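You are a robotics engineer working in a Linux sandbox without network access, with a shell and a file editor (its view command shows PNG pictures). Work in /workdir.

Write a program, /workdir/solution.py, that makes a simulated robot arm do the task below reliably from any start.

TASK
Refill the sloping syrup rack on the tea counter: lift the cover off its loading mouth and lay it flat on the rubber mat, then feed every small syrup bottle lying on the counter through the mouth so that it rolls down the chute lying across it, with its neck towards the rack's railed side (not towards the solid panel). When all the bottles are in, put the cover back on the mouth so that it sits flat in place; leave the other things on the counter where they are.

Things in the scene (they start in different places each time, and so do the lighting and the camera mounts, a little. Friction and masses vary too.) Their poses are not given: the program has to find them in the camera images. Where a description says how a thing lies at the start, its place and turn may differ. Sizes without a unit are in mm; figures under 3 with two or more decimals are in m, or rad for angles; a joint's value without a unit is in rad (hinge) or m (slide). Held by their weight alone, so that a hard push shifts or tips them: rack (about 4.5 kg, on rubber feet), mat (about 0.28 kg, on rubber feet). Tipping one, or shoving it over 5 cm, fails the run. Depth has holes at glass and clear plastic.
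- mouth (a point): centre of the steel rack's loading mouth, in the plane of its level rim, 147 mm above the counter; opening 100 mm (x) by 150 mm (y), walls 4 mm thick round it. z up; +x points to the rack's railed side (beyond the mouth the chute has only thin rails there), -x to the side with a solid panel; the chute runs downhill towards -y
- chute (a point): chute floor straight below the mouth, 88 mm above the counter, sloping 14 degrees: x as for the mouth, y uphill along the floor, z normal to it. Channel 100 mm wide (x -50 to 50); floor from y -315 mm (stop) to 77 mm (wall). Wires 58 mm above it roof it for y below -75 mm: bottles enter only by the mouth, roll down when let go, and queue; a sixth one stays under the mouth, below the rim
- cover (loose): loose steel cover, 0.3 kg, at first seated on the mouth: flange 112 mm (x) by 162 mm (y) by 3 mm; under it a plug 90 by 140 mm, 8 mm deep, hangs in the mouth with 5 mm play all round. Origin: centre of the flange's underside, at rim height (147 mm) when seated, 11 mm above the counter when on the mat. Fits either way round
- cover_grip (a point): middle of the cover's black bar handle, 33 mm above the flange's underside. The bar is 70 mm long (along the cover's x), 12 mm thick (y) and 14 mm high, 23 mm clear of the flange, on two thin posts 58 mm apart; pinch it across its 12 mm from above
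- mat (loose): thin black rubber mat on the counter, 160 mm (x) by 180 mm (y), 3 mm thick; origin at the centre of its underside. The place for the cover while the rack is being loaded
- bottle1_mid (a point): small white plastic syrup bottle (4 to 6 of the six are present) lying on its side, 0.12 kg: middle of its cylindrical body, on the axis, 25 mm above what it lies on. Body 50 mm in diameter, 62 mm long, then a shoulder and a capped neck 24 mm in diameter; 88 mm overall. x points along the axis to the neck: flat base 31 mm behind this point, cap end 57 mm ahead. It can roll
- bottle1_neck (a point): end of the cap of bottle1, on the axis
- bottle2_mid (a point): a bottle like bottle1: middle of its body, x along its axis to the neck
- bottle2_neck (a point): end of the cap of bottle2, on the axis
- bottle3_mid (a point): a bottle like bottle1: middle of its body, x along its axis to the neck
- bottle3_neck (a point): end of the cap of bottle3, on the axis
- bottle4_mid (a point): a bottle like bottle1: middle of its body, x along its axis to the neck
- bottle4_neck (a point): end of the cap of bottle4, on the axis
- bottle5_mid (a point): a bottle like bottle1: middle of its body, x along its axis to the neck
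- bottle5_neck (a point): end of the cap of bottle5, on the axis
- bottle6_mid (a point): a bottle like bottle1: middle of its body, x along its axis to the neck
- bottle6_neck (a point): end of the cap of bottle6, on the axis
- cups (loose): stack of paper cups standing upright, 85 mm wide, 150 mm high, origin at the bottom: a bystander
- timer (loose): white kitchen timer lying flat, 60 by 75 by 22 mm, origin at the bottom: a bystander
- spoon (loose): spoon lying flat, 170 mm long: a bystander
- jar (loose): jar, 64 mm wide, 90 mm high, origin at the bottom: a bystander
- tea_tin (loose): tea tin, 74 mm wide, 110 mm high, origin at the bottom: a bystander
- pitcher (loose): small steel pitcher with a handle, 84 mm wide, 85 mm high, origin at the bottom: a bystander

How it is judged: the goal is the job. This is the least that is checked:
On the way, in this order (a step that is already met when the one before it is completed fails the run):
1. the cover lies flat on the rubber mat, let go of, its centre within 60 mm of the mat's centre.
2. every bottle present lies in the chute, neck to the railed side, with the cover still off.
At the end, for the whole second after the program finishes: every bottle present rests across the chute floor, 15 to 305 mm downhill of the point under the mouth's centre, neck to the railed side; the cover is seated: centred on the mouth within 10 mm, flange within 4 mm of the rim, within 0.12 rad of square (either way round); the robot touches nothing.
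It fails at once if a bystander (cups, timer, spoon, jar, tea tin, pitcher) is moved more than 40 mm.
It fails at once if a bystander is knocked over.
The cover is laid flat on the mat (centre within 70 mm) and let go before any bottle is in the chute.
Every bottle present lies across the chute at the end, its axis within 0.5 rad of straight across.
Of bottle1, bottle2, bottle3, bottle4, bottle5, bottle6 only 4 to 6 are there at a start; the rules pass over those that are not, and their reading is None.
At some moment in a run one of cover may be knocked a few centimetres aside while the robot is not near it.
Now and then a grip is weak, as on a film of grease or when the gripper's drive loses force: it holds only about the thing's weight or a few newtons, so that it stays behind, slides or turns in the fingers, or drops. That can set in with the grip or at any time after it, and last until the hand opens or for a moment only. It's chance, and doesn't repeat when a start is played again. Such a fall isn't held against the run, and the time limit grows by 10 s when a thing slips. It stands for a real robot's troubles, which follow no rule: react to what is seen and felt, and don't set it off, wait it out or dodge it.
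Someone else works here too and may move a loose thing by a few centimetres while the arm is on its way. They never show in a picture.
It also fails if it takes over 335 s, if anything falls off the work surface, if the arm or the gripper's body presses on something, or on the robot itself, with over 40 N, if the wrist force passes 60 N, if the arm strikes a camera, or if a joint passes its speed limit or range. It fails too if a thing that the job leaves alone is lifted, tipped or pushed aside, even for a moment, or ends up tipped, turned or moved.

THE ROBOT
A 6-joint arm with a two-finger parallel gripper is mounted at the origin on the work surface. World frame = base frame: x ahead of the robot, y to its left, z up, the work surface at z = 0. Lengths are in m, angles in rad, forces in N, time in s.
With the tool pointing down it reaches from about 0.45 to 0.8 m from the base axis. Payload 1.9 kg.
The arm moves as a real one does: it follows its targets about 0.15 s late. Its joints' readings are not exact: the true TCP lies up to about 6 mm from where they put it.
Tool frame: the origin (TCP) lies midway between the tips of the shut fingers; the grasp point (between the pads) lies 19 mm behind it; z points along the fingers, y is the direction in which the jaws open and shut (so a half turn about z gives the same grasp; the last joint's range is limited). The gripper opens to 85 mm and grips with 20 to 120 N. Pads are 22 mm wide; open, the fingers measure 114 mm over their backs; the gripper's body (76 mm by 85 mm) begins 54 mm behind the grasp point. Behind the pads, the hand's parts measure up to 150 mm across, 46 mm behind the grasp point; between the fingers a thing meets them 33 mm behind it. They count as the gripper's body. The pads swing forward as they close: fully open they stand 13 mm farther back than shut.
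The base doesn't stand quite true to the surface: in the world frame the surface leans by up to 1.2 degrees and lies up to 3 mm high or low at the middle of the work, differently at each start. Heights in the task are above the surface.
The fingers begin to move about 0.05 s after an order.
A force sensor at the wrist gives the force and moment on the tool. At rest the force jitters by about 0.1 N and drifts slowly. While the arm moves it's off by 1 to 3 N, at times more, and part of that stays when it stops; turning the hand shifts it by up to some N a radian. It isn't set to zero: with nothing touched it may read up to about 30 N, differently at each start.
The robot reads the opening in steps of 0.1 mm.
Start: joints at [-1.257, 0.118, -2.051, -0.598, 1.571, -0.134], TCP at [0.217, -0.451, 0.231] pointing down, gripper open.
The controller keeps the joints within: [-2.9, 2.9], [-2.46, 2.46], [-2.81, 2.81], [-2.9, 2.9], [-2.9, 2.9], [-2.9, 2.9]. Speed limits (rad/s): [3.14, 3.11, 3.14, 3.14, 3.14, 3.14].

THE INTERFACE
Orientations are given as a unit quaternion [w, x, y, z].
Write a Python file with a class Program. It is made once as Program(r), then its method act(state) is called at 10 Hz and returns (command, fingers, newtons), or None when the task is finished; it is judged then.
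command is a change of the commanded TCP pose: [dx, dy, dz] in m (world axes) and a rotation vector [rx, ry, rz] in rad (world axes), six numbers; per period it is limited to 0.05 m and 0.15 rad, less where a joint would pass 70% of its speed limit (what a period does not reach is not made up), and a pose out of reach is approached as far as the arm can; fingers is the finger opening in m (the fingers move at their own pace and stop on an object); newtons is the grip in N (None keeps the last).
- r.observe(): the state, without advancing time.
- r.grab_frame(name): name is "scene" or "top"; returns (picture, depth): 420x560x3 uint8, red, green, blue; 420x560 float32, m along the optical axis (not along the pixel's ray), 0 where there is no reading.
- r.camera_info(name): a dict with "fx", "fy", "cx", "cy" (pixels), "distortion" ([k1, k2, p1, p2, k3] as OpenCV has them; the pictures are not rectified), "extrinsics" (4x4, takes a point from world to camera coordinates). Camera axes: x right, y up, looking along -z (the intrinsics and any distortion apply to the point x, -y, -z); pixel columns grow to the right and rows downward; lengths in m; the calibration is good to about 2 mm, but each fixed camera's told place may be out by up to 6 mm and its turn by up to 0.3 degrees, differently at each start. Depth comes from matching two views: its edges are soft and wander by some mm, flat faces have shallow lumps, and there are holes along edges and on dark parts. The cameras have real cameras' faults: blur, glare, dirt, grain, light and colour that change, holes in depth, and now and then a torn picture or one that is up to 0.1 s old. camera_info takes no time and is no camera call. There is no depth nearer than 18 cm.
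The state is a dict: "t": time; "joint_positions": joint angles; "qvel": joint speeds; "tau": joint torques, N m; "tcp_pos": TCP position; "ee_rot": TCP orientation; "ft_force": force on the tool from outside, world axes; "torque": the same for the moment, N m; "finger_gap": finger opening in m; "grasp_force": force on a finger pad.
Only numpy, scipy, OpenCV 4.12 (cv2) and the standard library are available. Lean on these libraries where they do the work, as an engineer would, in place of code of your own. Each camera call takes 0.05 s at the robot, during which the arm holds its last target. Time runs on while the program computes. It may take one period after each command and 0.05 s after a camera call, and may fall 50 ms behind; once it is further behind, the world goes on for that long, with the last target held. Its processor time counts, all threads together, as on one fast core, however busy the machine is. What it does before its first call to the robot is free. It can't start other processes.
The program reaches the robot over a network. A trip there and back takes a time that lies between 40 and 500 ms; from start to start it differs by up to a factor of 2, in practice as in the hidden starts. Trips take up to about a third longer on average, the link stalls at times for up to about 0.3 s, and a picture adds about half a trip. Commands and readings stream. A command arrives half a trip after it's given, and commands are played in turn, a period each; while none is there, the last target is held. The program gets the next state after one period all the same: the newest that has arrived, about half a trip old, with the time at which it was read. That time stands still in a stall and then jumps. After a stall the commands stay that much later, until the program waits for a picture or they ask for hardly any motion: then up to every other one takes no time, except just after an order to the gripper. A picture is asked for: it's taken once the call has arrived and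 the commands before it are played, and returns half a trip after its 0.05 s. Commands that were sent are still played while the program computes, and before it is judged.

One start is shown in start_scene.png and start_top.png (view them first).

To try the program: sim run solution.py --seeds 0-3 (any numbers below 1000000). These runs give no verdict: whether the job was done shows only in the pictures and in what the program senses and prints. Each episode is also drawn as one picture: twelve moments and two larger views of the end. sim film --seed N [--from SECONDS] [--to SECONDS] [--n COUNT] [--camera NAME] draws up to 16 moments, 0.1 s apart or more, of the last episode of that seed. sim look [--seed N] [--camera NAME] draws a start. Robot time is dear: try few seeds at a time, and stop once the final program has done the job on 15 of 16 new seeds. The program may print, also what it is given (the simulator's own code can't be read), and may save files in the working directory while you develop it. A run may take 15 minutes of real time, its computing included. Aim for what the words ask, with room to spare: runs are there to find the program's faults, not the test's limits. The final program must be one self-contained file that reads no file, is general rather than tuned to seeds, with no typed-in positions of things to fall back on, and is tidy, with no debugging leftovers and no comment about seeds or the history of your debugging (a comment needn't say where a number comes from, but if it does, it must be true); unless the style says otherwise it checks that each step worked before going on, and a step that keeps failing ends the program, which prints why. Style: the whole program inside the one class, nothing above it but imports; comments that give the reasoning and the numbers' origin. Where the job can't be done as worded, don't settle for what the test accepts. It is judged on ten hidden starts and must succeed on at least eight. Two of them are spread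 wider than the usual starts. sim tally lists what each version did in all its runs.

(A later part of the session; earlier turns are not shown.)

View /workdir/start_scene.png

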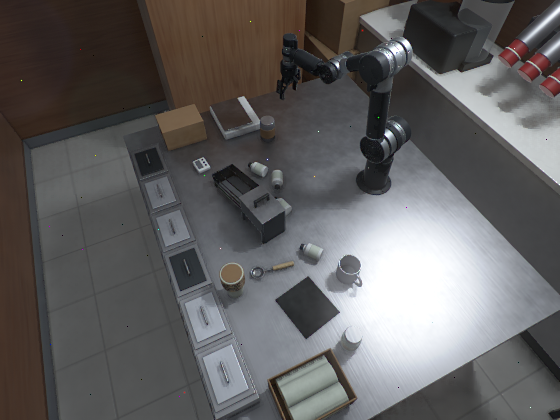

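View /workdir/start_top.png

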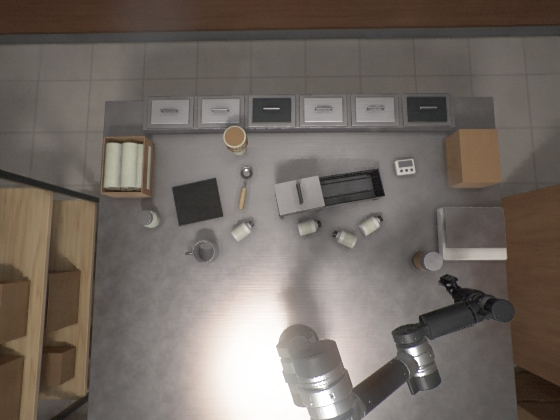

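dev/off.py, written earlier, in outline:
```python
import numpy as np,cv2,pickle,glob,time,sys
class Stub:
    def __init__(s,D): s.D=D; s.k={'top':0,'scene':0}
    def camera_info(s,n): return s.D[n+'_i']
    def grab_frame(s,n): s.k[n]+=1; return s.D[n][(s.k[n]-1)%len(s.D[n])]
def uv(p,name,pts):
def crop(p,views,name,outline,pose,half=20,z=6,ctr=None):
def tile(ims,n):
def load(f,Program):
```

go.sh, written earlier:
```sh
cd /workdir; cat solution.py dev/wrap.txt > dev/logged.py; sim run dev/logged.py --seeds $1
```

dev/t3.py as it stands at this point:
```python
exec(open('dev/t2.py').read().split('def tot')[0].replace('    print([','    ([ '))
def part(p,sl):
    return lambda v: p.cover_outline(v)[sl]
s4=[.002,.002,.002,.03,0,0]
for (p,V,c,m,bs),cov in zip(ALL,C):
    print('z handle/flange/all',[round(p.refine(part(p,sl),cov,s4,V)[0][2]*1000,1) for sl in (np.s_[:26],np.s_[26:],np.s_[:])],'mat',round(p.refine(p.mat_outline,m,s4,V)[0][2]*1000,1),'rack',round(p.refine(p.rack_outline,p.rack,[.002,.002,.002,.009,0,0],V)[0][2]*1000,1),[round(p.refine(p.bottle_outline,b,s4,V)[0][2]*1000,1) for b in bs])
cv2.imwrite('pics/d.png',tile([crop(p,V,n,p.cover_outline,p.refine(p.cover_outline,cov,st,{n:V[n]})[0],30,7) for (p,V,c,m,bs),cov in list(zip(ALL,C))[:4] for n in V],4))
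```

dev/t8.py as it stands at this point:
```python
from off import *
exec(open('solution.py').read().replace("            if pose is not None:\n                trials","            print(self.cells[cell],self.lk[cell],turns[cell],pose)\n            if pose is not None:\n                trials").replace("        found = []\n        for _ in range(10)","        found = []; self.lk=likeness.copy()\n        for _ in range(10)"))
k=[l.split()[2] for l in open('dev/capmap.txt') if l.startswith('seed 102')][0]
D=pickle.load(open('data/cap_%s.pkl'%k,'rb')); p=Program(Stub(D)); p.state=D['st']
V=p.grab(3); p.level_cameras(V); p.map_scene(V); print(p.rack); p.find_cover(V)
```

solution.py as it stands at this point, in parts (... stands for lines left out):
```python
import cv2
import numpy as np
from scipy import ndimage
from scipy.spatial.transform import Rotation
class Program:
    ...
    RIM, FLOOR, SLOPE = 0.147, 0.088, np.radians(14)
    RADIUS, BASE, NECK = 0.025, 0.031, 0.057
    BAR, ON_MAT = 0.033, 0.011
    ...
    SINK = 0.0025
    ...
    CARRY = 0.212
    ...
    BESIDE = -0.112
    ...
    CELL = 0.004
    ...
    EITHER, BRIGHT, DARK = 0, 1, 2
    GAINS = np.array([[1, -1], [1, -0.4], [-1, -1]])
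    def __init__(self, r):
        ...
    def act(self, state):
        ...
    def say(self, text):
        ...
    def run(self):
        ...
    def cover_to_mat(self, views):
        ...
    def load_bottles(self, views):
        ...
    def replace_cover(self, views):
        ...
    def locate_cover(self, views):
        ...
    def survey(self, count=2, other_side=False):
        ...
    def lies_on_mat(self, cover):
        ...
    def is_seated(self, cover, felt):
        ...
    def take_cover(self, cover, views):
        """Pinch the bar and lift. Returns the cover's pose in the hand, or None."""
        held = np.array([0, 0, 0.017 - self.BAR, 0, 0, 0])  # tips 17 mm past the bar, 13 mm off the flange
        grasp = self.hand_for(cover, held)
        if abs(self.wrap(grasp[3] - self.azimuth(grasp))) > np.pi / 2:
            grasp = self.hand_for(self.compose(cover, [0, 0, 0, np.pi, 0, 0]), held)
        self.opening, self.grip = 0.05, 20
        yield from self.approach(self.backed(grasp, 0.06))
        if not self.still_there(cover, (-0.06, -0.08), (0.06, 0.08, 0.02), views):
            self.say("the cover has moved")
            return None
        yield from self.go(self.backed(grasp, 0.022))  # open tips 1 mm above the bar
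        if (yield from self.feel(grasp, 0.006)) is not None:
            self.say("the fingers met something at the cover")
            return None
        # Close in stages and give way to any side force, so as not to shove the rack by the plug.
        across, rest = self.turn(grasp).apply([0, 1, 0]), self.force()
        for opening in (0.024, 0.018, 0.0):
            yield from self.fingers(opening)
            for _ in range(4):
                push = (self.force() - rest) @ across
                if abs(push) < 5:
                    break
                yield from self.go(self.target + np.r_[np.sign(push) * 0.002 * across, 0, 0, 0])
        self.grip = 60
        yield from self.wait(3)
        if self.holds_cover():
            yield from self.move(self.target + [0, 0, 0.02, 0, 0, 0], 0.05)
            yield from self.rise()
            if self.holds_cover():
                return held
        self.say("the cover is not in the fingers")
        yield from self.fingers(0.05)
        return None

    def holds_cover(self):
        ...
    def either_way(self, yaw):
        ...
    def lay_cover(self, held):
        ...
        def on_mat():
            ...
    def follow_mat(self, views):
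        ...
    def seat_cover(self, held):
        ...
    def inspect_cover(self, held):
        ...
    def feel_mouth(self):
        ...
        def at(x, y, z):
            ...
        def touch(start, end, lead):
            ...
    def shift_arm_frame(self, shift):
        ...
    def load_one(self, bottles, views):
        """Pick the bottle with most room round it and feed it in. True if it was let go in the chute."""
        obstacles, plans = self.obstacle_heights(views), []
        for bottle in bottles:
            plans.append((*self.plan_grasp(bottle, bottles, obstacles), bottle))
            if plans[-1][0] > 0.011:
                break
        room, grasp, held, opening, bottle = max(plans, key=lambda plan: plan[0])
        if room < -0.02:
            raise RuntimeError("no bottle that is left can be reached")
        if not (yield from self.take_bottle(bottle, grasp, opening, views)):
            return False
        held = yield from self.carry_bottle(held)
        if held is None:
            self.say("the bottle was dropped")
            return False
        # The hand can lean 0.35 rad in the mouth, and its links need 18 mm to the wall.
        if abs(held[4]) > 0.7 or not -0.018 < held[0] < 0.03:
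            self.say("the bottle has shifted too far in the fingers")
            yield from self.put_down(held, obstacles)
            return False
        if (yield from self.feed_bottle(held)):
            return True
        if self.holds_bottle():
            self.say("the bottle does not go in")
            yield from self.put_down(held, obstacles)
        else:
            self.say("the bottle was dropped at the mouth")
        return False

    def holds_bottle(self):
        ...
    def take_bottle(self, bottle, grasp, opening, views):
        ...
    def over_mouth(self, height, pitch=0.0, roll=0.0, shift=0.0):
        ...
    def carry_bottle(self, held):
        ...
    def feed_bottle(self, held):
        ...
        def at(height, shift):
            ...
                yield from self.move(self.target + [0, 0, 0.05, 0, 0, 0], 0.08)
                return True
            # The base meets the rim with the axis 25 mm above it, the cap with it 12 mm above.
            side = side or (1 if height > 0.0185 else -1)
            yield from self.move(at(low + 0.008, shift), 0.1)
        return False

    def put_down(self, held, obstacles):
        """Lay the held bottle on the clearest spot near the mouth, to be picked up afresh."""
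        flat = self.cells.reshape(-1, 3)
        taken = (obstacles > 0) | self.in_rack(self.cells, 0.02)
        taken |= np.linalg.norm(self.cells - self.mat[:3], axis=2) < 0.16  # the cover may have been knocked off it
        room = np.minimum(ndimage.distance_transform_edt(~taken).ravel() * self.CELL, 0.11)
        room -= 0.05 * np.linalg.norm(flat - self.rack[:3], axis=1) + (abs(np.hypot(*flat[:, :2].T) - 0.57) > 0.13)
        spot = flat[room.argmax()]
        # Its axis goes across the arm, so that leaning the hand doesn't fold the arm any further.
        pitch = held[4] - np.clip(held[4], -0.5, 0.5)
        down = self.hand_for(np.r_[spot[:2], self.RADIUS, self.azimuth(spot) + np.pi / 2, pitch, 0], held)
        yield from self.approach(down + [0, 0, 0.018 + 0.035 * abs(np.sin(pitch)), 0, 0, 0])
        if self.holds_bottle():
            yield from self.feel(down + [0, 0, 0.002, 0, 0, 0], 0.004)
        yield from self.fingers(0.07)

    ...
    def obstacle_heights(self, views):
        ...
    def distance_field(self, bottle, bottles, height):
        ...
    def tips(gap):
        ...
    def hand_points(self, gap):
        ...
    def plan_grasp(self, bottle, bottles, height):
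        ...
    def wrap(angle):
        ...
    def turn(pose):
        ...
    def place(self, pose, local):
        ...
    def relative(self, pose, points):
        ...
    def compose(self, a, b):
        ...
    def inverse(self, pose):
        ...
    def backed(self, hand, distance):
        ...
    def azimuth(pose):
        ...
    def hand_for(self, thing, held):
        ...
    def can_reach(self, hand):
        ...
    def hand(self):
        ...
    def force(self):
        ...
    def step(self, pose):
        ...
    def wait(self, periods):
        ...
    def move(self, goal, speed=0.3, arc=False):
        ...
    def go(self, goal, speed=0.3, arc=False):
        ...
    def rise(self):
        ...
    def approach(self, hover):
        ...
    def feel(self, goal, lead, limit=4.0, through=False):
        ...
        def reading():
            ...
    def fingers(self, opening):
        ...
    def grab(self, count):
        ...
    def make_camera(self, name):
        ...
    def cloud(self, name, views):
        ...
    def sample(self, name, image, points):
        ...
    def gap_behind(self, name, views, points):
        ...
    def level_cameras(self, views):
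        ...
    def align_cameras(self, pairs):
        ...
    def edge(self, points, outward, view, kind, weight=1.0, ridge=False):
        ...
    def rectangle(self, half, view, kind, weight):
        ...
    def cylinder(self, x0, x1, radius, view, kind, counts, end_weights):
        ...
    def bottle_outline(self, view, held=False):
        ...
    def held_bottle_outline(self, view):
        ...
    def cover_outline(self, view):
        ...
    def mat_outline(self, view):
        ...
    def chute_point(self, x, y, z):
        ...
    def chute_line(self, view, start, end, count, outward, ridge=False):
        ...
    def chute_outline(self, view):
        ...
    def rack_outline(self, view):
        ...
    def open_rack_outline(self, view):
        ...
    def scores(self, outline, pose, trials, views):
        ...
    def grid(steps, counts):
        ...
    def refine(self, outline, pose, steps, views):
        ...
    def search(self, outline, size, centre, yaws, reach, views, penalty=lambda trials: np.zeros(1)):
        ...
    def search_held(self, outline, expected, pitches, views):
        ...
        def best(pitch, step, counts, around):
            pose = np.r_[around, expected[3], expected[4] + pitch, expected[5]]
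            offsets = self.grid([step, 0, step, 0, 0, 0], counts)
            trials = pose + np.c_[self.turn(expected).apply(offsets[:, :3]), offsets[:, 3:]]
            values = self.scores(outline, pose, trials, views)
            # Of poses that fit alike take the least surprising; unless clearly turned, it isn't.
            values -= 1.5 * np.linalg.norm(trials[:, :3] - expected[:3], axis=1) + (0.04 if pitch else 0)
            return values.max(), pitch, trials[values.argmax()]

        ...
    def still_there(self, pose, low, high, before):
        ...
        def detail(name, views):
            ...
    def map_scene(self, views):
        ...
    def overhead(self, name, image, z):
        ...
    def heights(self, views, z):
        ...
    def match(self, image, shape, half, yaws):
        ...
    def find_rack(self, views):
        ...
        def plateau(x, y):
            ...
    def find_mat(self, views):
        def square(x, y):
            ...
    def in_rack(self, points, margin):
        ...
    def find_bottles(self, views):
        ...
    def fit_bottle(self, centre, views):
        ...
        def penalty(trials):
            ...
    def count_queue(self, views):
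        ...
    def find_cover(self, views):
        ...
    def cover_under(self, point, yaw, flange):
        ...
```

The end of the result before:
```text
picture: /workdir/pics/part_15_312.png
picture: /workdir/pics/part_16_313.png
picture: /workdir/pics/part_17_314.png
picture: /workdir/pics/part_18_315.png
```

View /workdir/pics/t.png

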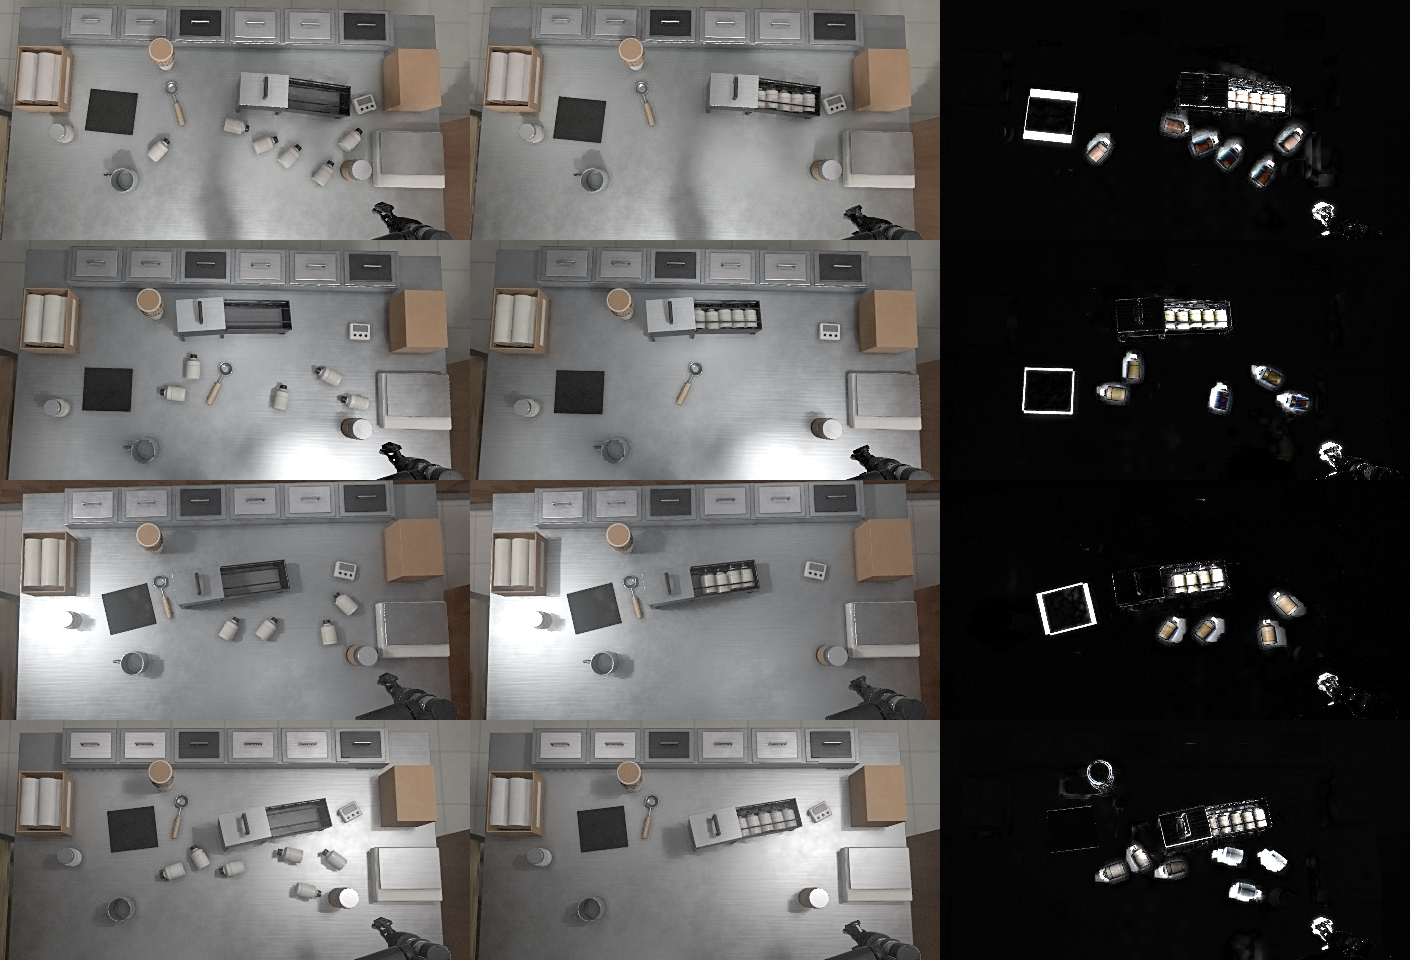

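```bash
cd /workdir && sim film --seed 315 --from 23.5 --to 44 --n 2 --camera top; sim film --seed 315 --from 44 --to 72 --n 2 --camera top; sim film --seed 315 --from 52 --to 60 --n 4 --camera scene; python3 -c "
import cv2,numpy as np,glob,os
fs=sorted(glob.glob('pics/part_*_315.png'),key=os.path.getmtime)[-3:]
R=[]; z=lambda i:cv2.resize(i,(400,400),interpolation=cv2.INTER_CUBIC)
for f in fs[:2]:
    a=cv2.imread(f); p,q=a[120:250,170:300],a[120:250,770:900]
    R.append(np.hstack([z(p),z(q),z(cv2.convertScaleAbs(cv2.absdiff(p,q),alpha=4))]))
a=cv2.imread(fs[2]); R.append(np.hstack([cv2.resize(a[y+200:y+380,x+200:x+380],(300,300),interpolation=cv2.INTER_CUBIC) for y in (0,450) for x in (0,600)]))
cv2.imwrite('pics/t.png',np.vstack(R))"
```

View /workdir/pics/t.png

```text
picture: /workdir/pics/part_19_315.png
picture: /workdir/pics/part_20_315.png
picture: /workdir/pics/part_21_315.png
```

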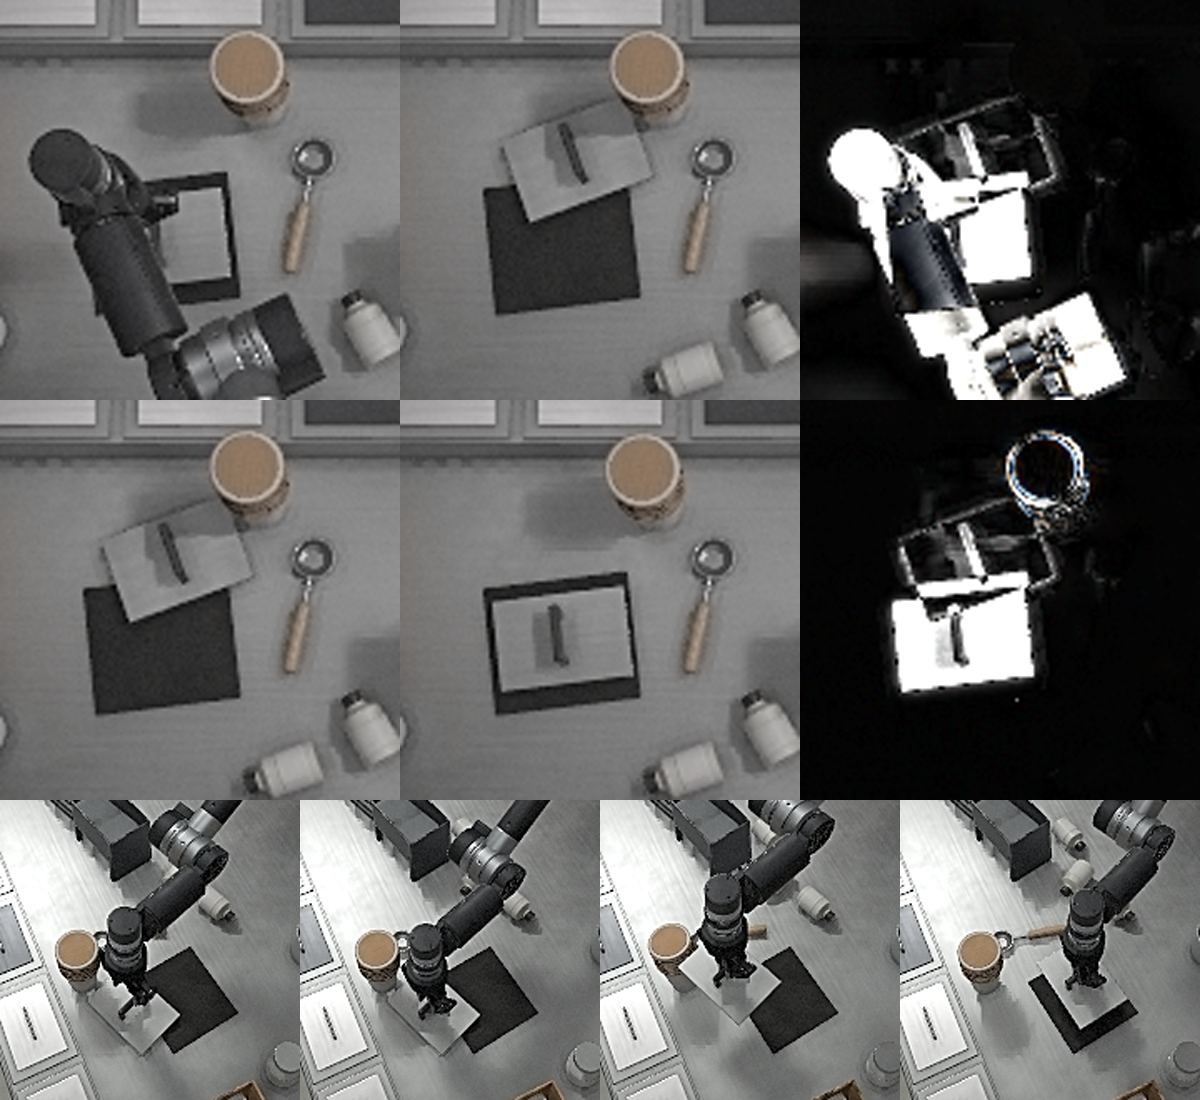

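```bash
cd /workdir && sim film --seed 313 --from 203 --to 212 --n 4 --camera scene; sim film --seed 313 --from 210 --to 227 --n 4 --camera top; python3 -c "
import cv2,numpy as np,glob,os
fs=sorted(glob.glob('pics/part_*_313.png'),key=os.path.getmtime)[-2:]
a,b=map(cv2.imread,fs)
f=lambda a,y0,x0,n:np.hstack([cv2.resize(a[y+y0:y+y0+n,x+x0:x+x0+n],(400,400),interpolation=cv2.INTER_CUBIC) for y in (0,450) for x in (0,600)])
cv2.imwrite('pics/t.png',np.vstack([f(a,130,210,160),f(b,110,190,220)]))"
```

View /workdir/pics/t.png

```text
picture: /workdir/pics/part_22_313.png
picture: /workdir/pics/part_23_313.png
```

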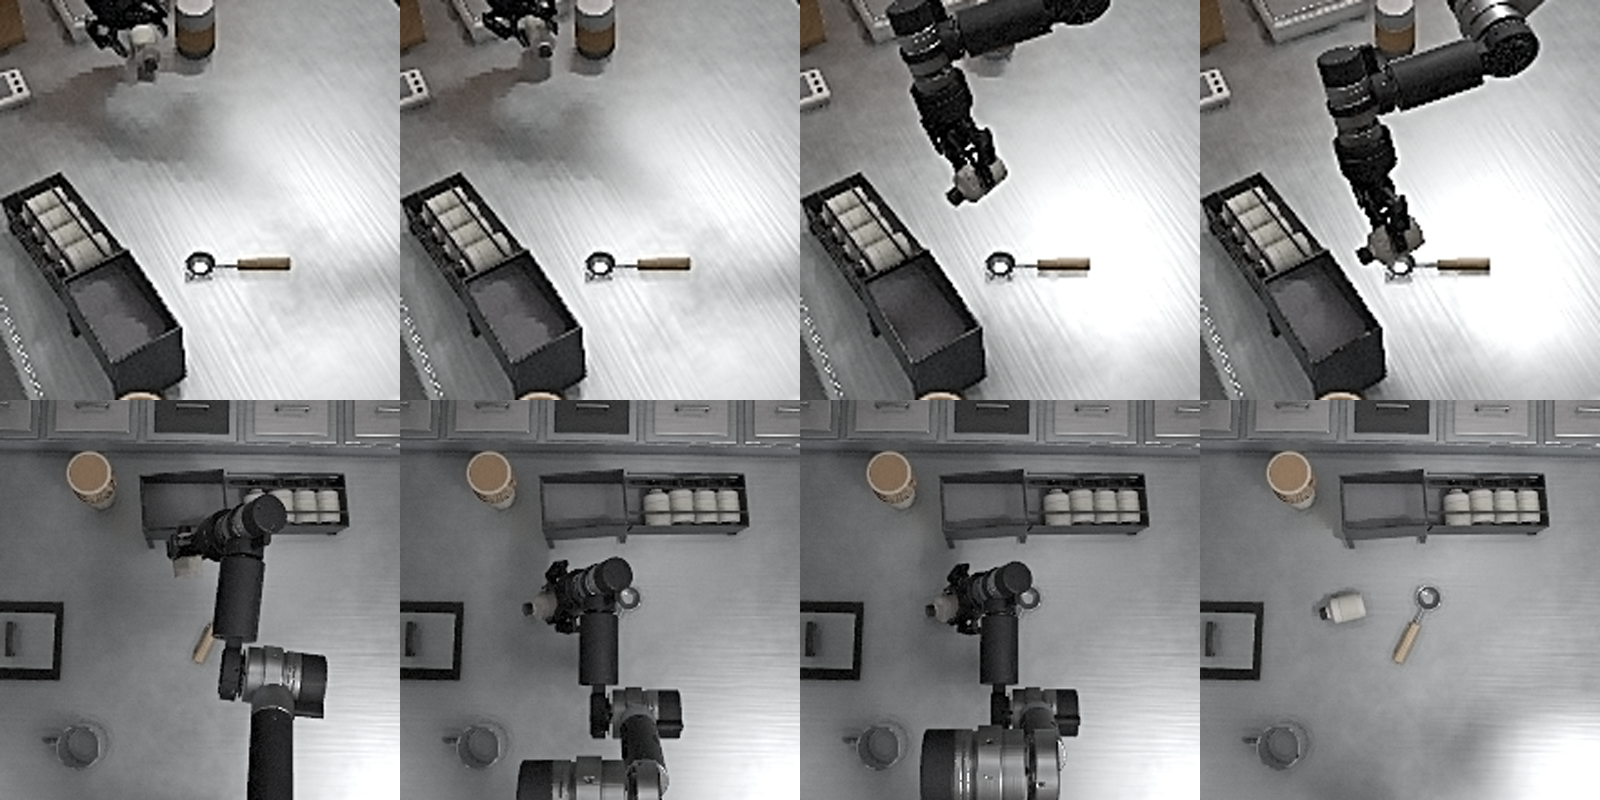

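```bash
cd /workdir && cp solution.py dev/v15.py && python3 - <<'E'
s=open('solution.py').read()
def rep(a,b,n=1):
    global s
    assert s.count(a)==n,(a,s.count(a))
    s=s.replace(a,b)
rep('''            yield from self.move(self.target + [0, 0, 0.02, 0, 0, 0], 0.05)
            yield from self.rise()
''','''            lift = self.target + [0, 0, 0.02, 0, 0, 0]
            # A knock can leave it against the cups, which overhang their foot and would be tipped if it
            # rose there. So while it is still partly on the mat, it first goes back the way it came.
            if np.linalg.norm(cover[:3] - self.mat[:3]) < 0.14:
                lift[:2] += self.mat[:2] - cover[:2]
                lift[3] = self.either_way(self.mat[3])
            yield from self.move(lift, 0.05)
            yield from self.rise()
''')
open('solution.py','w').write(s)
E
rm -f data/run_*; sh dev/go.sh 313,315 | tee dev/out.txt; sim tally | tail -2
```

```text
seed 313: ran (275.6 s, 10.84 s of it while the program computed)
  peaks (forces smoothed over 0.04 s; joint_speed as a share of its limit): {'wrist_N': 16.83, 'joint_speed': 0.39}; upsets: ['mat was moved 16 mm at 16.6 s', 'cover knocked at 26.7 s']
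  printed:
       0.0 s  log /workdir/data/run_2593.pkl
       0.0 s  the cover is 425 mm from the mat's centre
      25.1 s  the cover is on the mat
      50.0 s  the cover is 46 mm from the mat's centre
      75.3 s  the cover is on the mat
      82.2 s  0 in the chute, 5 on the counter
     110.7 s  1 in the chute, 4 on the counter
     137.4 s  2 in the chute, 3 on the counter
     164.1 s  3 in the chute, 2 on the counter
     192.5 s  4 in the chute, 1 on the counter
     222.8 s  5 in the chute, 0 on the counter
     238.1 s  the cover is not in the fingers
     271.4 s  done: the cover is seated
seed 315: ran (249.94 s, 11.99 s of it while the program computed)
  peaks (forces smoothed over 0.04 s; joint_speed as a share of its limit): {'wrist_N': 20.98, 'joint_speed': 0.57}; upsets: ['cover knocked at 14.8 s']
  printed:
       0.0 s  log /workdir/data/run_10029.pkl
       0.0 s  the cover is 411 mm from the mat's centre
      13.2 s  the cover is not in the fingers
      16.0 s  the cover is 417 mm from the mat's centre
      35.7 s  the cover is on the mat
      56.0 s  0 in the chute, 6 on the counter
      81.6 s  1 in the chute, 5 on the counter
     109.9 s  2 in the chute, 4 on the counter
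     135.6 s  3 in the chute, 3 on the counter
     162.0 s  4 in the chute, 2 on the counter
     189.6 s  5 in the chute, 1 on the counter
     218.5 s  6 in the chute, 0 on the counter
     246.7 s  done: the cover is seated
seed 313 drawn, picture: /workdir/pics/film_84_313.png
seed 315 drawn, picture: /workdir/pics/film_84_315.png
2 run
version 16, dev/logged.py: 2 runs, on seeds 313,315; peak wrist force 21 N, highest fall 2 mm, largest shift of a thing to be left alone 0 mm
The program as it stands hasn't run.
```

```bash
cd /workdir && cat > dev/t16.py <<'E'
from off import *
exec(open('solution.py').read())
p,G,T,use=load('data/run_2593.pkl',Program)
for lo,hi in ((233,238.5),(61,66)):
  for r in T:
    s=r[1]
    if lo<s['t']<hi and int(round(s['t']*10))%2==0: print('%.1f'%s['t'],r[2][:4],'gap %.4f pad %.1f'%(s['finger_gap'],s['grasp_force']),np.round(s['ft_force'],1))
  print()
ims=[]
for f in ('data/run_2593.pkl','data/run_10029.pkl'):
  p,G,T,use=load(f,Program)
  for i,g in enumerate(G):
    tg=g[5]['target']
    if tg is not None and abs(abs(tg[5])-.45)<.15 and tg[2]>.17:
        V=use(i); h=p.hand(); e=np.r_[p.over_mouth(p.CARRY-p.RIM,shift=p.BESIDE)]; e[:3]+=h[:3]-tg[:3]
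        out=[]
        for pit in ([0],[k*.15 for k in range(-10,11) if abs(k)>1]):
            pose,sc=p.search_held(p.held_bottle_outline,e,pit,V); out.append('%.2f %s %.2f'%(sc,(p.relative(e,pose[:3])*1000).round(0),pose[4]))
        print('%.0f'%g[1]['t'],g[2],out)
        ims+= [crop(p,V,n,p.held_bottle_outline,p.search_held(p.held_bottle_outline,e,[0],V)[0],24,4) for n in ('top','scene')]
cv2.imwrite('pics/t.png',tile(ims,8))
p,G,T,use=load('data/run_2593.pkl',Program); V=use(192.0); H=p.obstacle_heights(V)
cv2.imwrite('pics/d.png',cv2.resize(np.hstack([p.overhead('top',V['top'][0],0),np.clip(H*3000,0,255)]),None,fx=1.6,fy=1.6))
E
python3 dev/t16.py
```

View /workdir/pics/t.png

View /workdir/pics/d.png

```text
233.2 [ 0.4325  0.452   0.0501 -0.0143] gap 0.0500 pad 0.0 [ -2.1  -9.7 -11.4]
233.2 [ 0.4325  0.452   0.0494 -0.0143] gap 0.0500 pad 0.0 [ -1.7  -9.8 -11.4]
233.4 [ 0.4323  0.4518  0.0472 -0.0143] gap 0.0500 pad 0.0 [ -2.3 -10.1 -12.3]
233.4 [ 0.4322  0.4518  0.0457 -0.0142] gap 0.0500 pad 0.0 [ -2.7  -9.7 -12. ]
233.6 [ 0.4321  0.4517  0.0445 -0.0142] gap 0.0500 pad 0.0 [ -2.4  -9.4 -11.6]
233.8 [ 0.432   0.4517  0.0416 -0.0142] gap 0.0500 pad 0.0 [ -2.1  -9.4 -11.9]
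234.0 [ 0.4319  0.4516  0.04   -0.0141] gap 0.0500 pad 0.0 [ -2.3  -9.5 -11.5]
234.2 [ 0.4317  0.4515  0.0373 -0.0141] gap 0.0500 pad 0.0 [ -2.   -9.5 -12.1]
234.3 [ 0.4321  0.4519  0.0354 -0.014 ] gap 0.0500 pad 0.0 [ -2.1  -9.8 -11.3]
234.4 [ 0.4321  0.4519  0.0341 -0.014 ] gap 0.0500 pad 0.0 [ -2.5  -9.3 -11.3]
234.6 [ 0.4322  0.452   0.0326 -0.014 ] gap 0.0500 pad 0.0 [ -2.7  -9.4 -11.5]
234.8 [ 0.4322  0.452   0.0301 -0.0139] gap 0.0500 pad 0.0 [ -2.2  -9.6 -11.9]
235.0 [ 0.4321  0.452   0.0283 -0.0139] gap 0.0500 pad 0.0 [ -2.1  -9.7 -11.9]
235.2 [ 0.4325  0.4519  0.0283 -0.0145] gap 0.0495 pad 0.0 [ -2.   -9.7 -12. ]
235.4 [ 0.4325  0.4518  0.0283 -0.0145] gap 0.0241 pad 0.0 [ -2.2  -9.5 -11.8]
235.6 [ 0.4324  0.4519  0.0283 -0.0145] gap 0.0240 pad 0.0 [ -2.   -9.4 -11.9]
235.8 [ 0.4324  0.4519  0.0283 -0.0145] gap 0.0180 pad 1.3 [ -2.2 -12.1 -10. ]
236.0 [ 0.4324  0.4519  0.0283 -0.0145] gap 0.0180 pad 1.4 [ -2.2 -12.1  -9.7]
236.2 [ 0.4325  0.4521  0.0284 -0.0145] gap 0.0114 pad 25.0 [ -2.5  -9.7 -10.8]
236.4 [ 0.4325  0.4521  0.0284 -0.0145] gap 0.0114 pad 24.9 [ -2.3  -9.2 -11.6]
236.6 [ 0.4325  0.4521  0.0284 -0.0145] gap 0.0119 pad 7.2 [ -2.   -9.1 -12.6]
236.8 [ 0.4325  0.4521  0.0284 -0.0145] gap 0.0119 pad 7.1 [ -2.3  -8.8 -12.3]
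237.0 [ 0.4325  0.4521  0.0284 -0.0145] gap 0.0119 pad 7.1 [ -2.   -9.  -12.4]
237.2 [ 0.4329  0.4523  0.0306 -0.0124] gap 0.0119 pad 6.8 [ -2.2 -10.  -13.7]
237.4 [ 0.4318  0.4495  0.0468 -0.0065] gap 0.0117 pad 6.9 [ -2.4  -7.8 -12.7]
237.8 [ 0.4304  0.4466  0.063  -0.0068] gap 0.0000 pad 0.0 [ -1.8  -8.7 -13.3]
237.8 [ 0.4295  0.4456  0.077  -0.0067] gap 0.0000 pad 0.0 [ -1.7  -9.6 -11.6]
238.0 [ 0.4296  0.4451  0.1048 -0.0067] gap 0.0000 pad 0.0 [ -3.3 -10.2 -11.8]
238.1 [ 0.4303  0.4453  0.128  -0.0068] gap 0.0000 pad 0.0 [ -1.7  -9.2 -11.3]
238.2 [ 0.4311  0.4454  0.16   -0.0068] gap 0.0000 pad 0.0 [ -1.5  -7.9 -10.8]

61.0 [ 0.4637  0.4149  0.0508 -0.0176] gap 0.0500 pad 0.0 [ -2.2  -9.4 -11.9]
61.2 [ 0.4635  0.4148  0.0479 -0.0175] gap 0.0500 pad 0.0 [ -2.6  -9.2 -12.3]
61.4 [ 0.4632  0.4146  0.0453 -0.0175] gap 0.0500 pad 0.0 [ -2.5  -9.7 -12. ]
61.8 [ 0.4631  0.4146  0.0415 -0.0174] gap 0.0500 pad 0.0 [ -2.5  -9.3 -12.5]
62.0 [ 0.4631  0.4146  0.0402 -0.0174] gap 0.0500 pad 0.0 [ -2.1  -9.2 -12.3]
62.2 [ 0.4631  0.4146  0.0379 -0.0173] gap 0.0500 pad 0.0 [ -2.3  -9.4 -11.5]
62.4 [ 0.4633  0.4149  0.0354 -0.0173] gap 0.0500 pad 0.0 [ -2.3  -9.8 -11.7]
62.6 [ 0.4634  0.415   0.0333 -0.0172] gap 0.0500 pad 0.0 [ -2.4  -9.5 -11.4]
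62.8 [ 0.4634  0.415   0.031  -0.0172] gap 0.0500 pad 0.0 [ -2.3  -9.1 -12.2]
63.0 [ 0.4633  0.415   0.029  -0.0171] gap 0.0500 pad 0.0 [ -2.2  -9.4 -12.2]
63.2 [ 0.4634  0.415   0.0289 -0.0174] gap 0.0500 pad 0.0 [ -2.2  -9.2 -11.8]
63.4 [ 0.4636  0.4148  0.0289 -0.0178] gap 0.0243 pad 0.0 [ -2.2  -9.  -12. ]
63.6 [ 0.4636  0.4148  0.0289 -0.0177] gap 0.0240 pad 0.0 [ -2.2  -9.1 -11.9]
63.8 [ 0.4638  0.4147  0.029  -0.018 ] gap 0.0180 pad 0.8 [ -1.1 -10.8 -10.7]
64.0 [ 0.4637  0.4147  0.0289 -0.018 ] gap 0.0180 pad 1.2 [ -1.8 -11.7 -10.2]
64.2 [ 0.4638  0.4149  0.029  -0.0178] gap 0.0114 pad 24.9 [ -2.8  -8.9 -10.2]
64.4 [ 0.4638  0.4149  0.029  -0.0176] gap 0.0114 pad 24.8 [ -2.7  -8.7 -11. ]
64.6 [ 0.4638  0.4149  0.029  -0.0177] gap 0.0114 pad 24.8 [ -2.8  -8.6 -11.1]
64.8 [ 0.4638  0.4149  0.0291 -0.0176] gap 0.0107 pad 62.0 [-3.6 -9.2 -8.8]
65.0 [ 0.4638  0.4149  0.0291 -0.0177] gap 0.0107 pad 62.0 [-3.5 -9.1 -9. ]
65.2 [ 0.4638  0.415   0.0291 -0.0175] gap 0.0107 pad 62.0 [ -1.6 -11.6  -9. ]
65.4 [ 0.4583  0.4206  0.0311 -0.0174] gap 0.0107 pad 61.1 [ -2.   -9.5 -15.7]
65.6 [ 0.4494  0.43    0.0379 -0.0145] gap 0.0107 pad 61.2 [ -1.9  -9.6 -16.8]
65.8 [ 0.4401  0.4387  0.0434 -0.0126] gap 0.0107 pad 61.2 [ -2.8  -8.7 -15. ]

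99 1 ['0.45 [-4. -0. -1.] 0.00', '0.41 [-1.  0. 11.] 1.50']
125 1 ['0.49 [0. 0. 0.] 0.00', '0.38 [-1. -0. 13.] 1.50']
152 1 ['0.47 [3. 0. 1.] 0.00', '0.40 [-1.  0. 12.] 1.50']
180 1 ['0.44 [ 2. -0. -1.] 0.00', '0.44 [-3. -0.  8.] 1.50']
210 1 ['0.46 [3. 0. 0.] 0.00', '0.40 [-1.  0. 17.] 1.50']
71 1 ['0.37 [-7. -0.  1.] 0.00', '0.31 [-4. -0. 11.] 0.30']
98 1 ['0.39 [8. 0. 5.] 0.00', '0.32 [10.  0. 18.] 0.30']
98 2 ['0.39 [ 7. -0.  4.] 0.00', '0.31 [ 9.  0. 16.] 0.30']
124 1 ['0.40 [1. 0. 0.] 0.00', '0.31 [ 3.  0. 16.] 0.30']
150 1 ['0.39 [8. 0. 2.] 0.00', '0.30 [10.  0. 14.] 0.30']
150 2 ['0.39 [8. 0. 2.] 0.00', '0.31 [10.  0. 14.] 0.30']
178 1 ['0.37 [8. 0. 4.] 0.00', '0.29 [10.  0. 17.] 0.30']
178 2 ['0.38 [8. 0. 2.] 0.00', '0.30 [10.  0. 17.] 0.30']
207 1 ['0.38 [9. 0. 6.] 0.00', '0.30 [11.  0. 20.] 0.30']
207 2 ['0.39 [9. 0. 6.] 0.00', '0.30 [13.  0. -3.] -0.30']
[ WARN:0@2.517] global loadsave.cpp:1063 imwrite_ Unsupported depth image for selected encoder is fallbacked to CV_8U.
```

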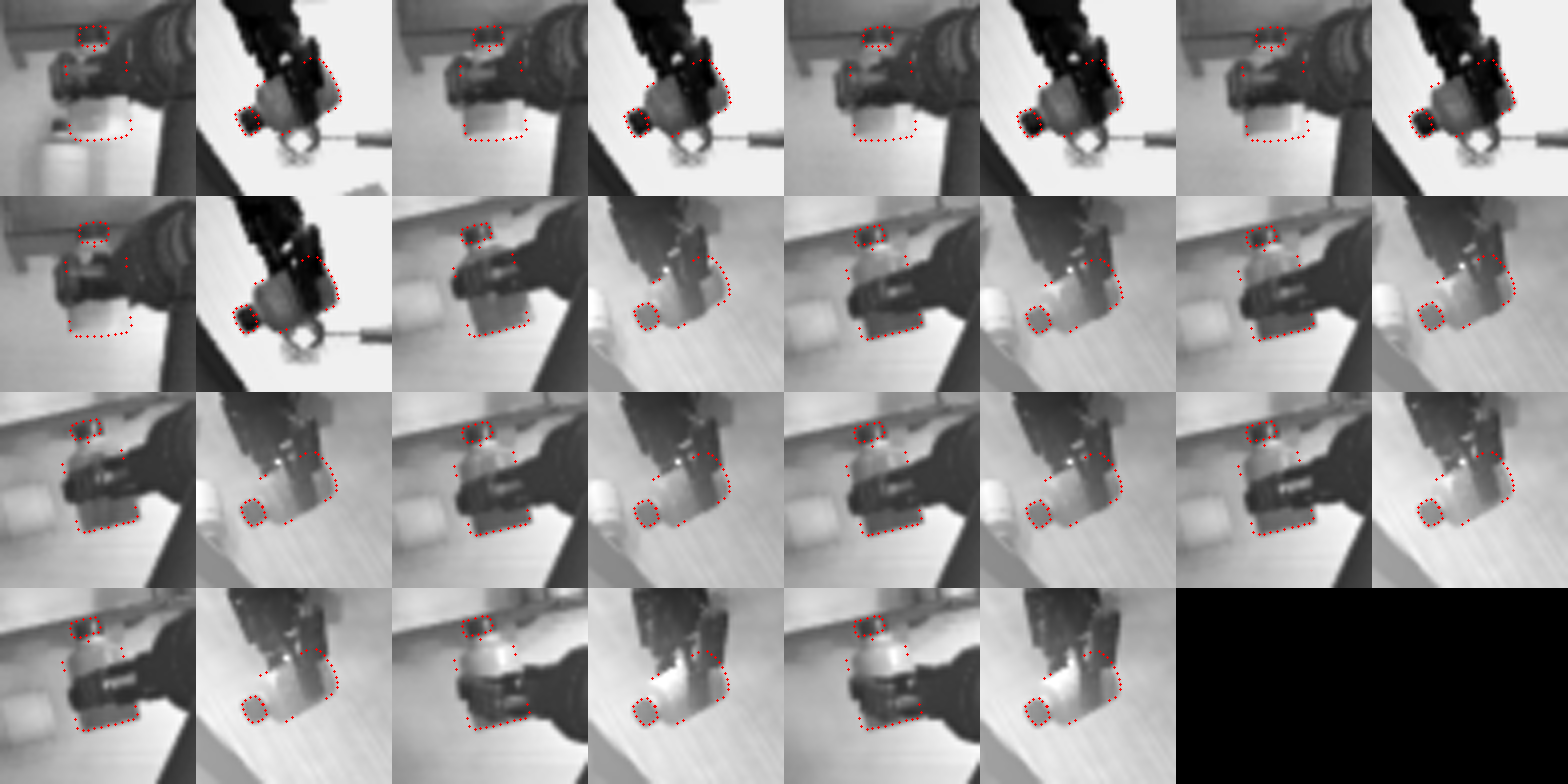

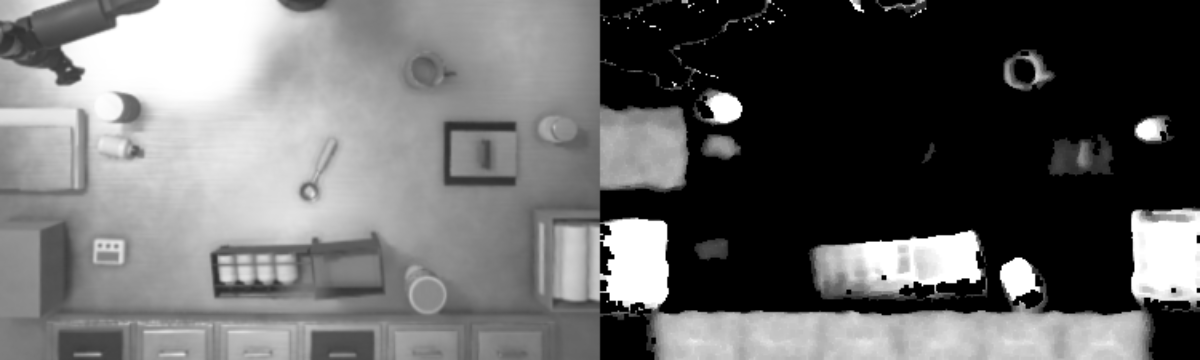

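```bash
cd /workdir && python3 - <<'E'
s=open('solution.py').read()
def rep(a,b,n=1):
    global s
    assert s.count(a)==n,(a,s.count(a))
    s=s.replace(a,b)
rep('''            values -= 1.5 * np.linalg.norm(trials[:, :3] - expected[:3], axis=1) + (0.04 if pitch else 0)
''','''            values -= 1.5 * np.linalg.norm(trials[:, :3] - expected[:3], axis=1)
            values -= 0.035 + 0.03 * abs(pitch) if pitch else 0
''')
rep("self.put_down(held, obstacles)","self.put_down(held, self.clear_spot(obstacles, views))",2)
a=s.index("    def put_down("); b=s.index("        # Its axis goes across the arm")
s=s[:a]+'''    def clear_spot(self, obstacles, views):
        """A place near the mouth with up to 110 mm of bare counter round it."""
        flat = self.cells.reshape(-1, 3)
        taken = (obstacles > 0) | self.in_rack(self.cells, 0.02)
        taken |= np.linalg.norm(self.cells - self.mat[:3], axis=2) < 0.16  # the cover may have been knocked off it
        log = cv2.blur(np.log(self.overhead("top", views["top"][0], 0.0) + 10), (2, 2))
        taken |= abs(log - cv2.GaussianBlur(log, (0, 0), 3)) > 0.12  # the spoon is too flat to show in depth
        room = np.minimum(ndimage.distance_transform_edt(~taken).ravel() * self.CELL, 0.11)
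        room -= 0.05 * np.linalg.norm(flat - self.rack[:3], axis=1) + (abs(np.hypot(*flat[:, :2].T) - 0.57) > 0.13)
        return flat[room.argmax()]

    def put_down(self, held, spot):
        """Lay the held bottle on the counter, to be picked up afresh."""
'''+s[b:]
open('solution.py','w').write(s)
E
cat > dev/t17.py <<'E'
from off import *
exec(open('solution.py').read())
M={l.split()[2]:l.split()[1] for l in open('dev/capmap.txt') if l.startswith('seed')}
def one(k):
    D=pickle.load(open('data/cap_%s.pkl'%k,'rb')); p=Program(Stub(D)); p.state=D['st']
    V=p.grab(3); p.level_cameras(V); p.map_scene(V); V=p.grab(2); H=p.obstacle_heights(V); s=p.clear_spot(H,V)
    g=p.overhead('top',V['top'][0],0.); log=cv2.blur(np.log(g+10),(2,2))
    im=cv2.cvtColor(g.astype(np.uint8),cv2.COLOR_GRAY2BGR); im[abs(log-cv2.GaussianBlur(log,(0,0),3))>.12,2]=255
    i,j=((s-p.cells[0,0])[:2]/p.CELL).astype(int); cv2.circle(im,(int(j),int(i)),15,(0,255,0),1)
    return im[30:200]
from multiprocessing import Pool
cv2.imwrite('pics/t.png',tile(Pool(4).map(one,list(M)[:24]),4))
E
python3 dev/t17.py; python3 dev/t16.py 2>/dev/null >/tmp/o; tail -15 /tmp/o | head -6; python3 dev/t17.py
```

View /workdir/pics/t.png

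```text
99 1 ['0.45 [-4. -0. -1.] 0.00', '0.37 [-1.  0. 11.] 1.50']
125 1 ['0.49 [0. 0. 0.] 0.00', '0.37 [ 0.  0. 13.] 0.30']
152 1 ['0.47 [3. 0. 1.] 0.00', '0.37 [ 6.  0. 20.] 0.45']
180 1 ['0.44 [ 2. -0. -1.] 0.00', '0.40 [-3. -0.  8.] 1.50']
210 1 ['0.46 [3. 0. 0.] 0.00', '0.36 [ 1.  0. 17.] 1.35']
71 1 ['0.37 [-7. -0.  1.] 0.00', '0.31 [-4. -0. 11.] 0.30']
```

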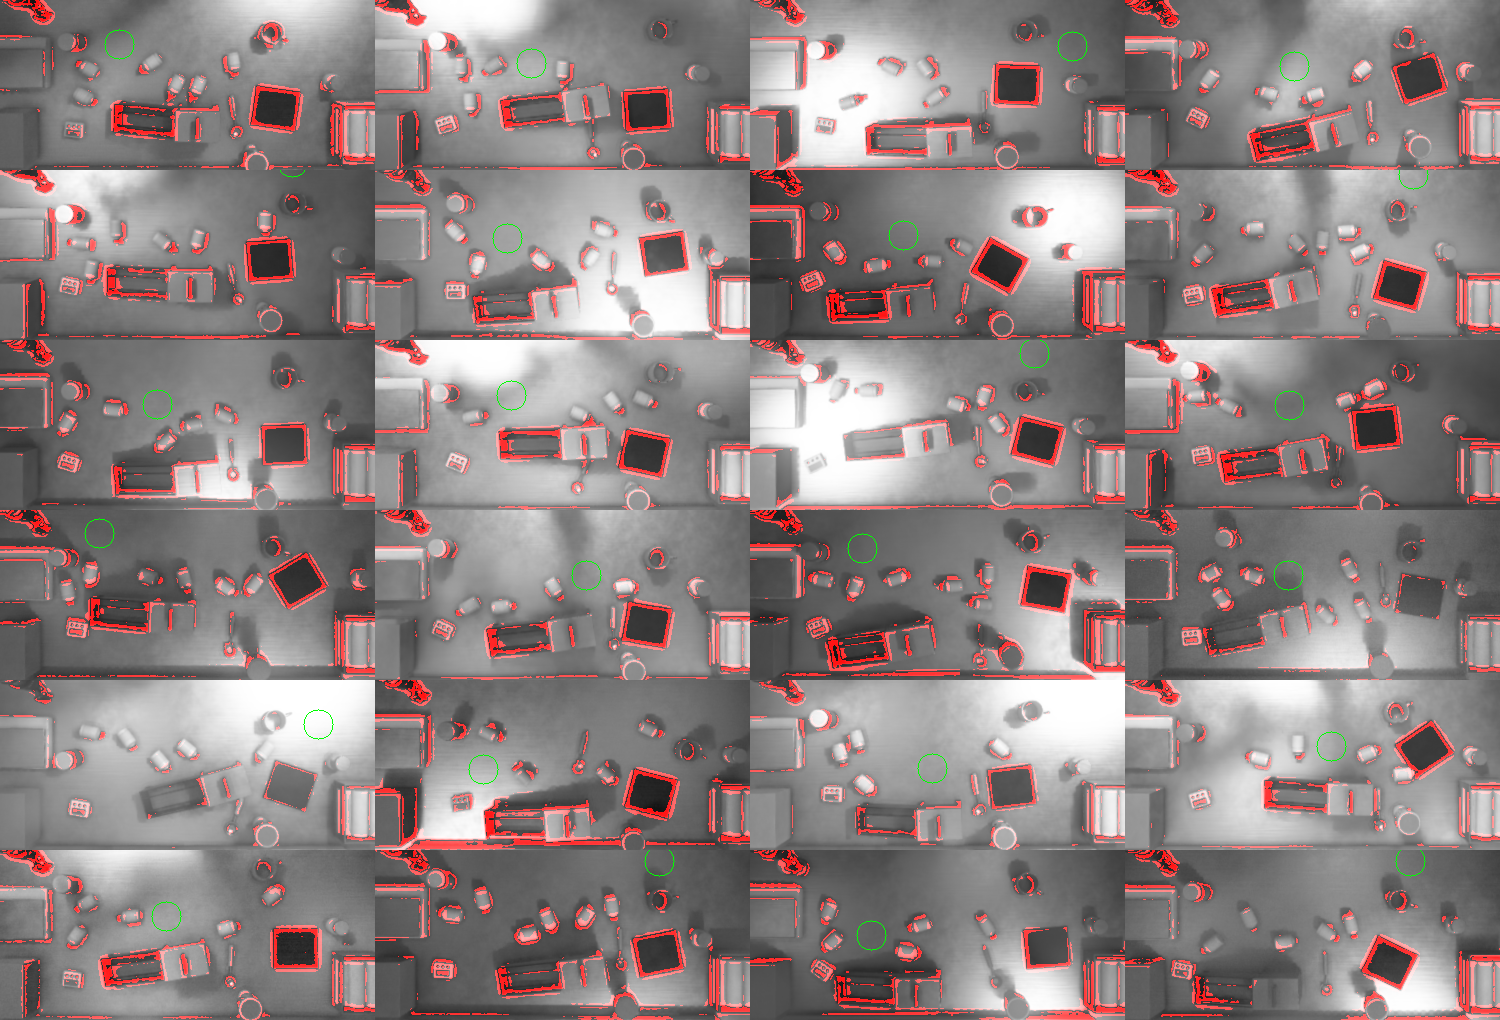

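```bash
cd /workdir && rm -f data/run_*; (cat solution.py; cat <<'E'

_P = Program
class Program(_P):
    def load_bottles(self, views):
        raise RuntimeError("end of test")
        yield
E
) > dev/short.py; sim run dev/short.py --seeds 315; sim tally | tail -2;  sim film --seed 315 --from 54 --to 60 --n 12 --camera scene
```

```text
seed 315: ran (75.97 s, 3.76 s of it while the program computed)
  peaks (forces smoothed over 0.04 s; joint_speed as a share of its limit): {'wrist_N': 22.47, 'joint_speed': 0.29}; upsets: ['cover knocked at 23.8 s']
  printed:
       0.0 s  the cover is 410 mm from the mat's centre
      22.3 s  the cover is on the mat
      43.9 s  the cover is 108 mm from the mat's centre
      67.1 s  the cover is on the mat
      73.6 s  stopped: end of test
seed 315 drawn, picture: /workdir/pics/film_85_315.png
1 run
version 17, dev/short.py: 1 runs, on seeds 315; peak wrist force 22 N, highest fall 0 mm, largest shift of a thing to be left alone 0 mm
The program as it stands hasn't run.
picture: /workdir/pics/part_24_315.png
```

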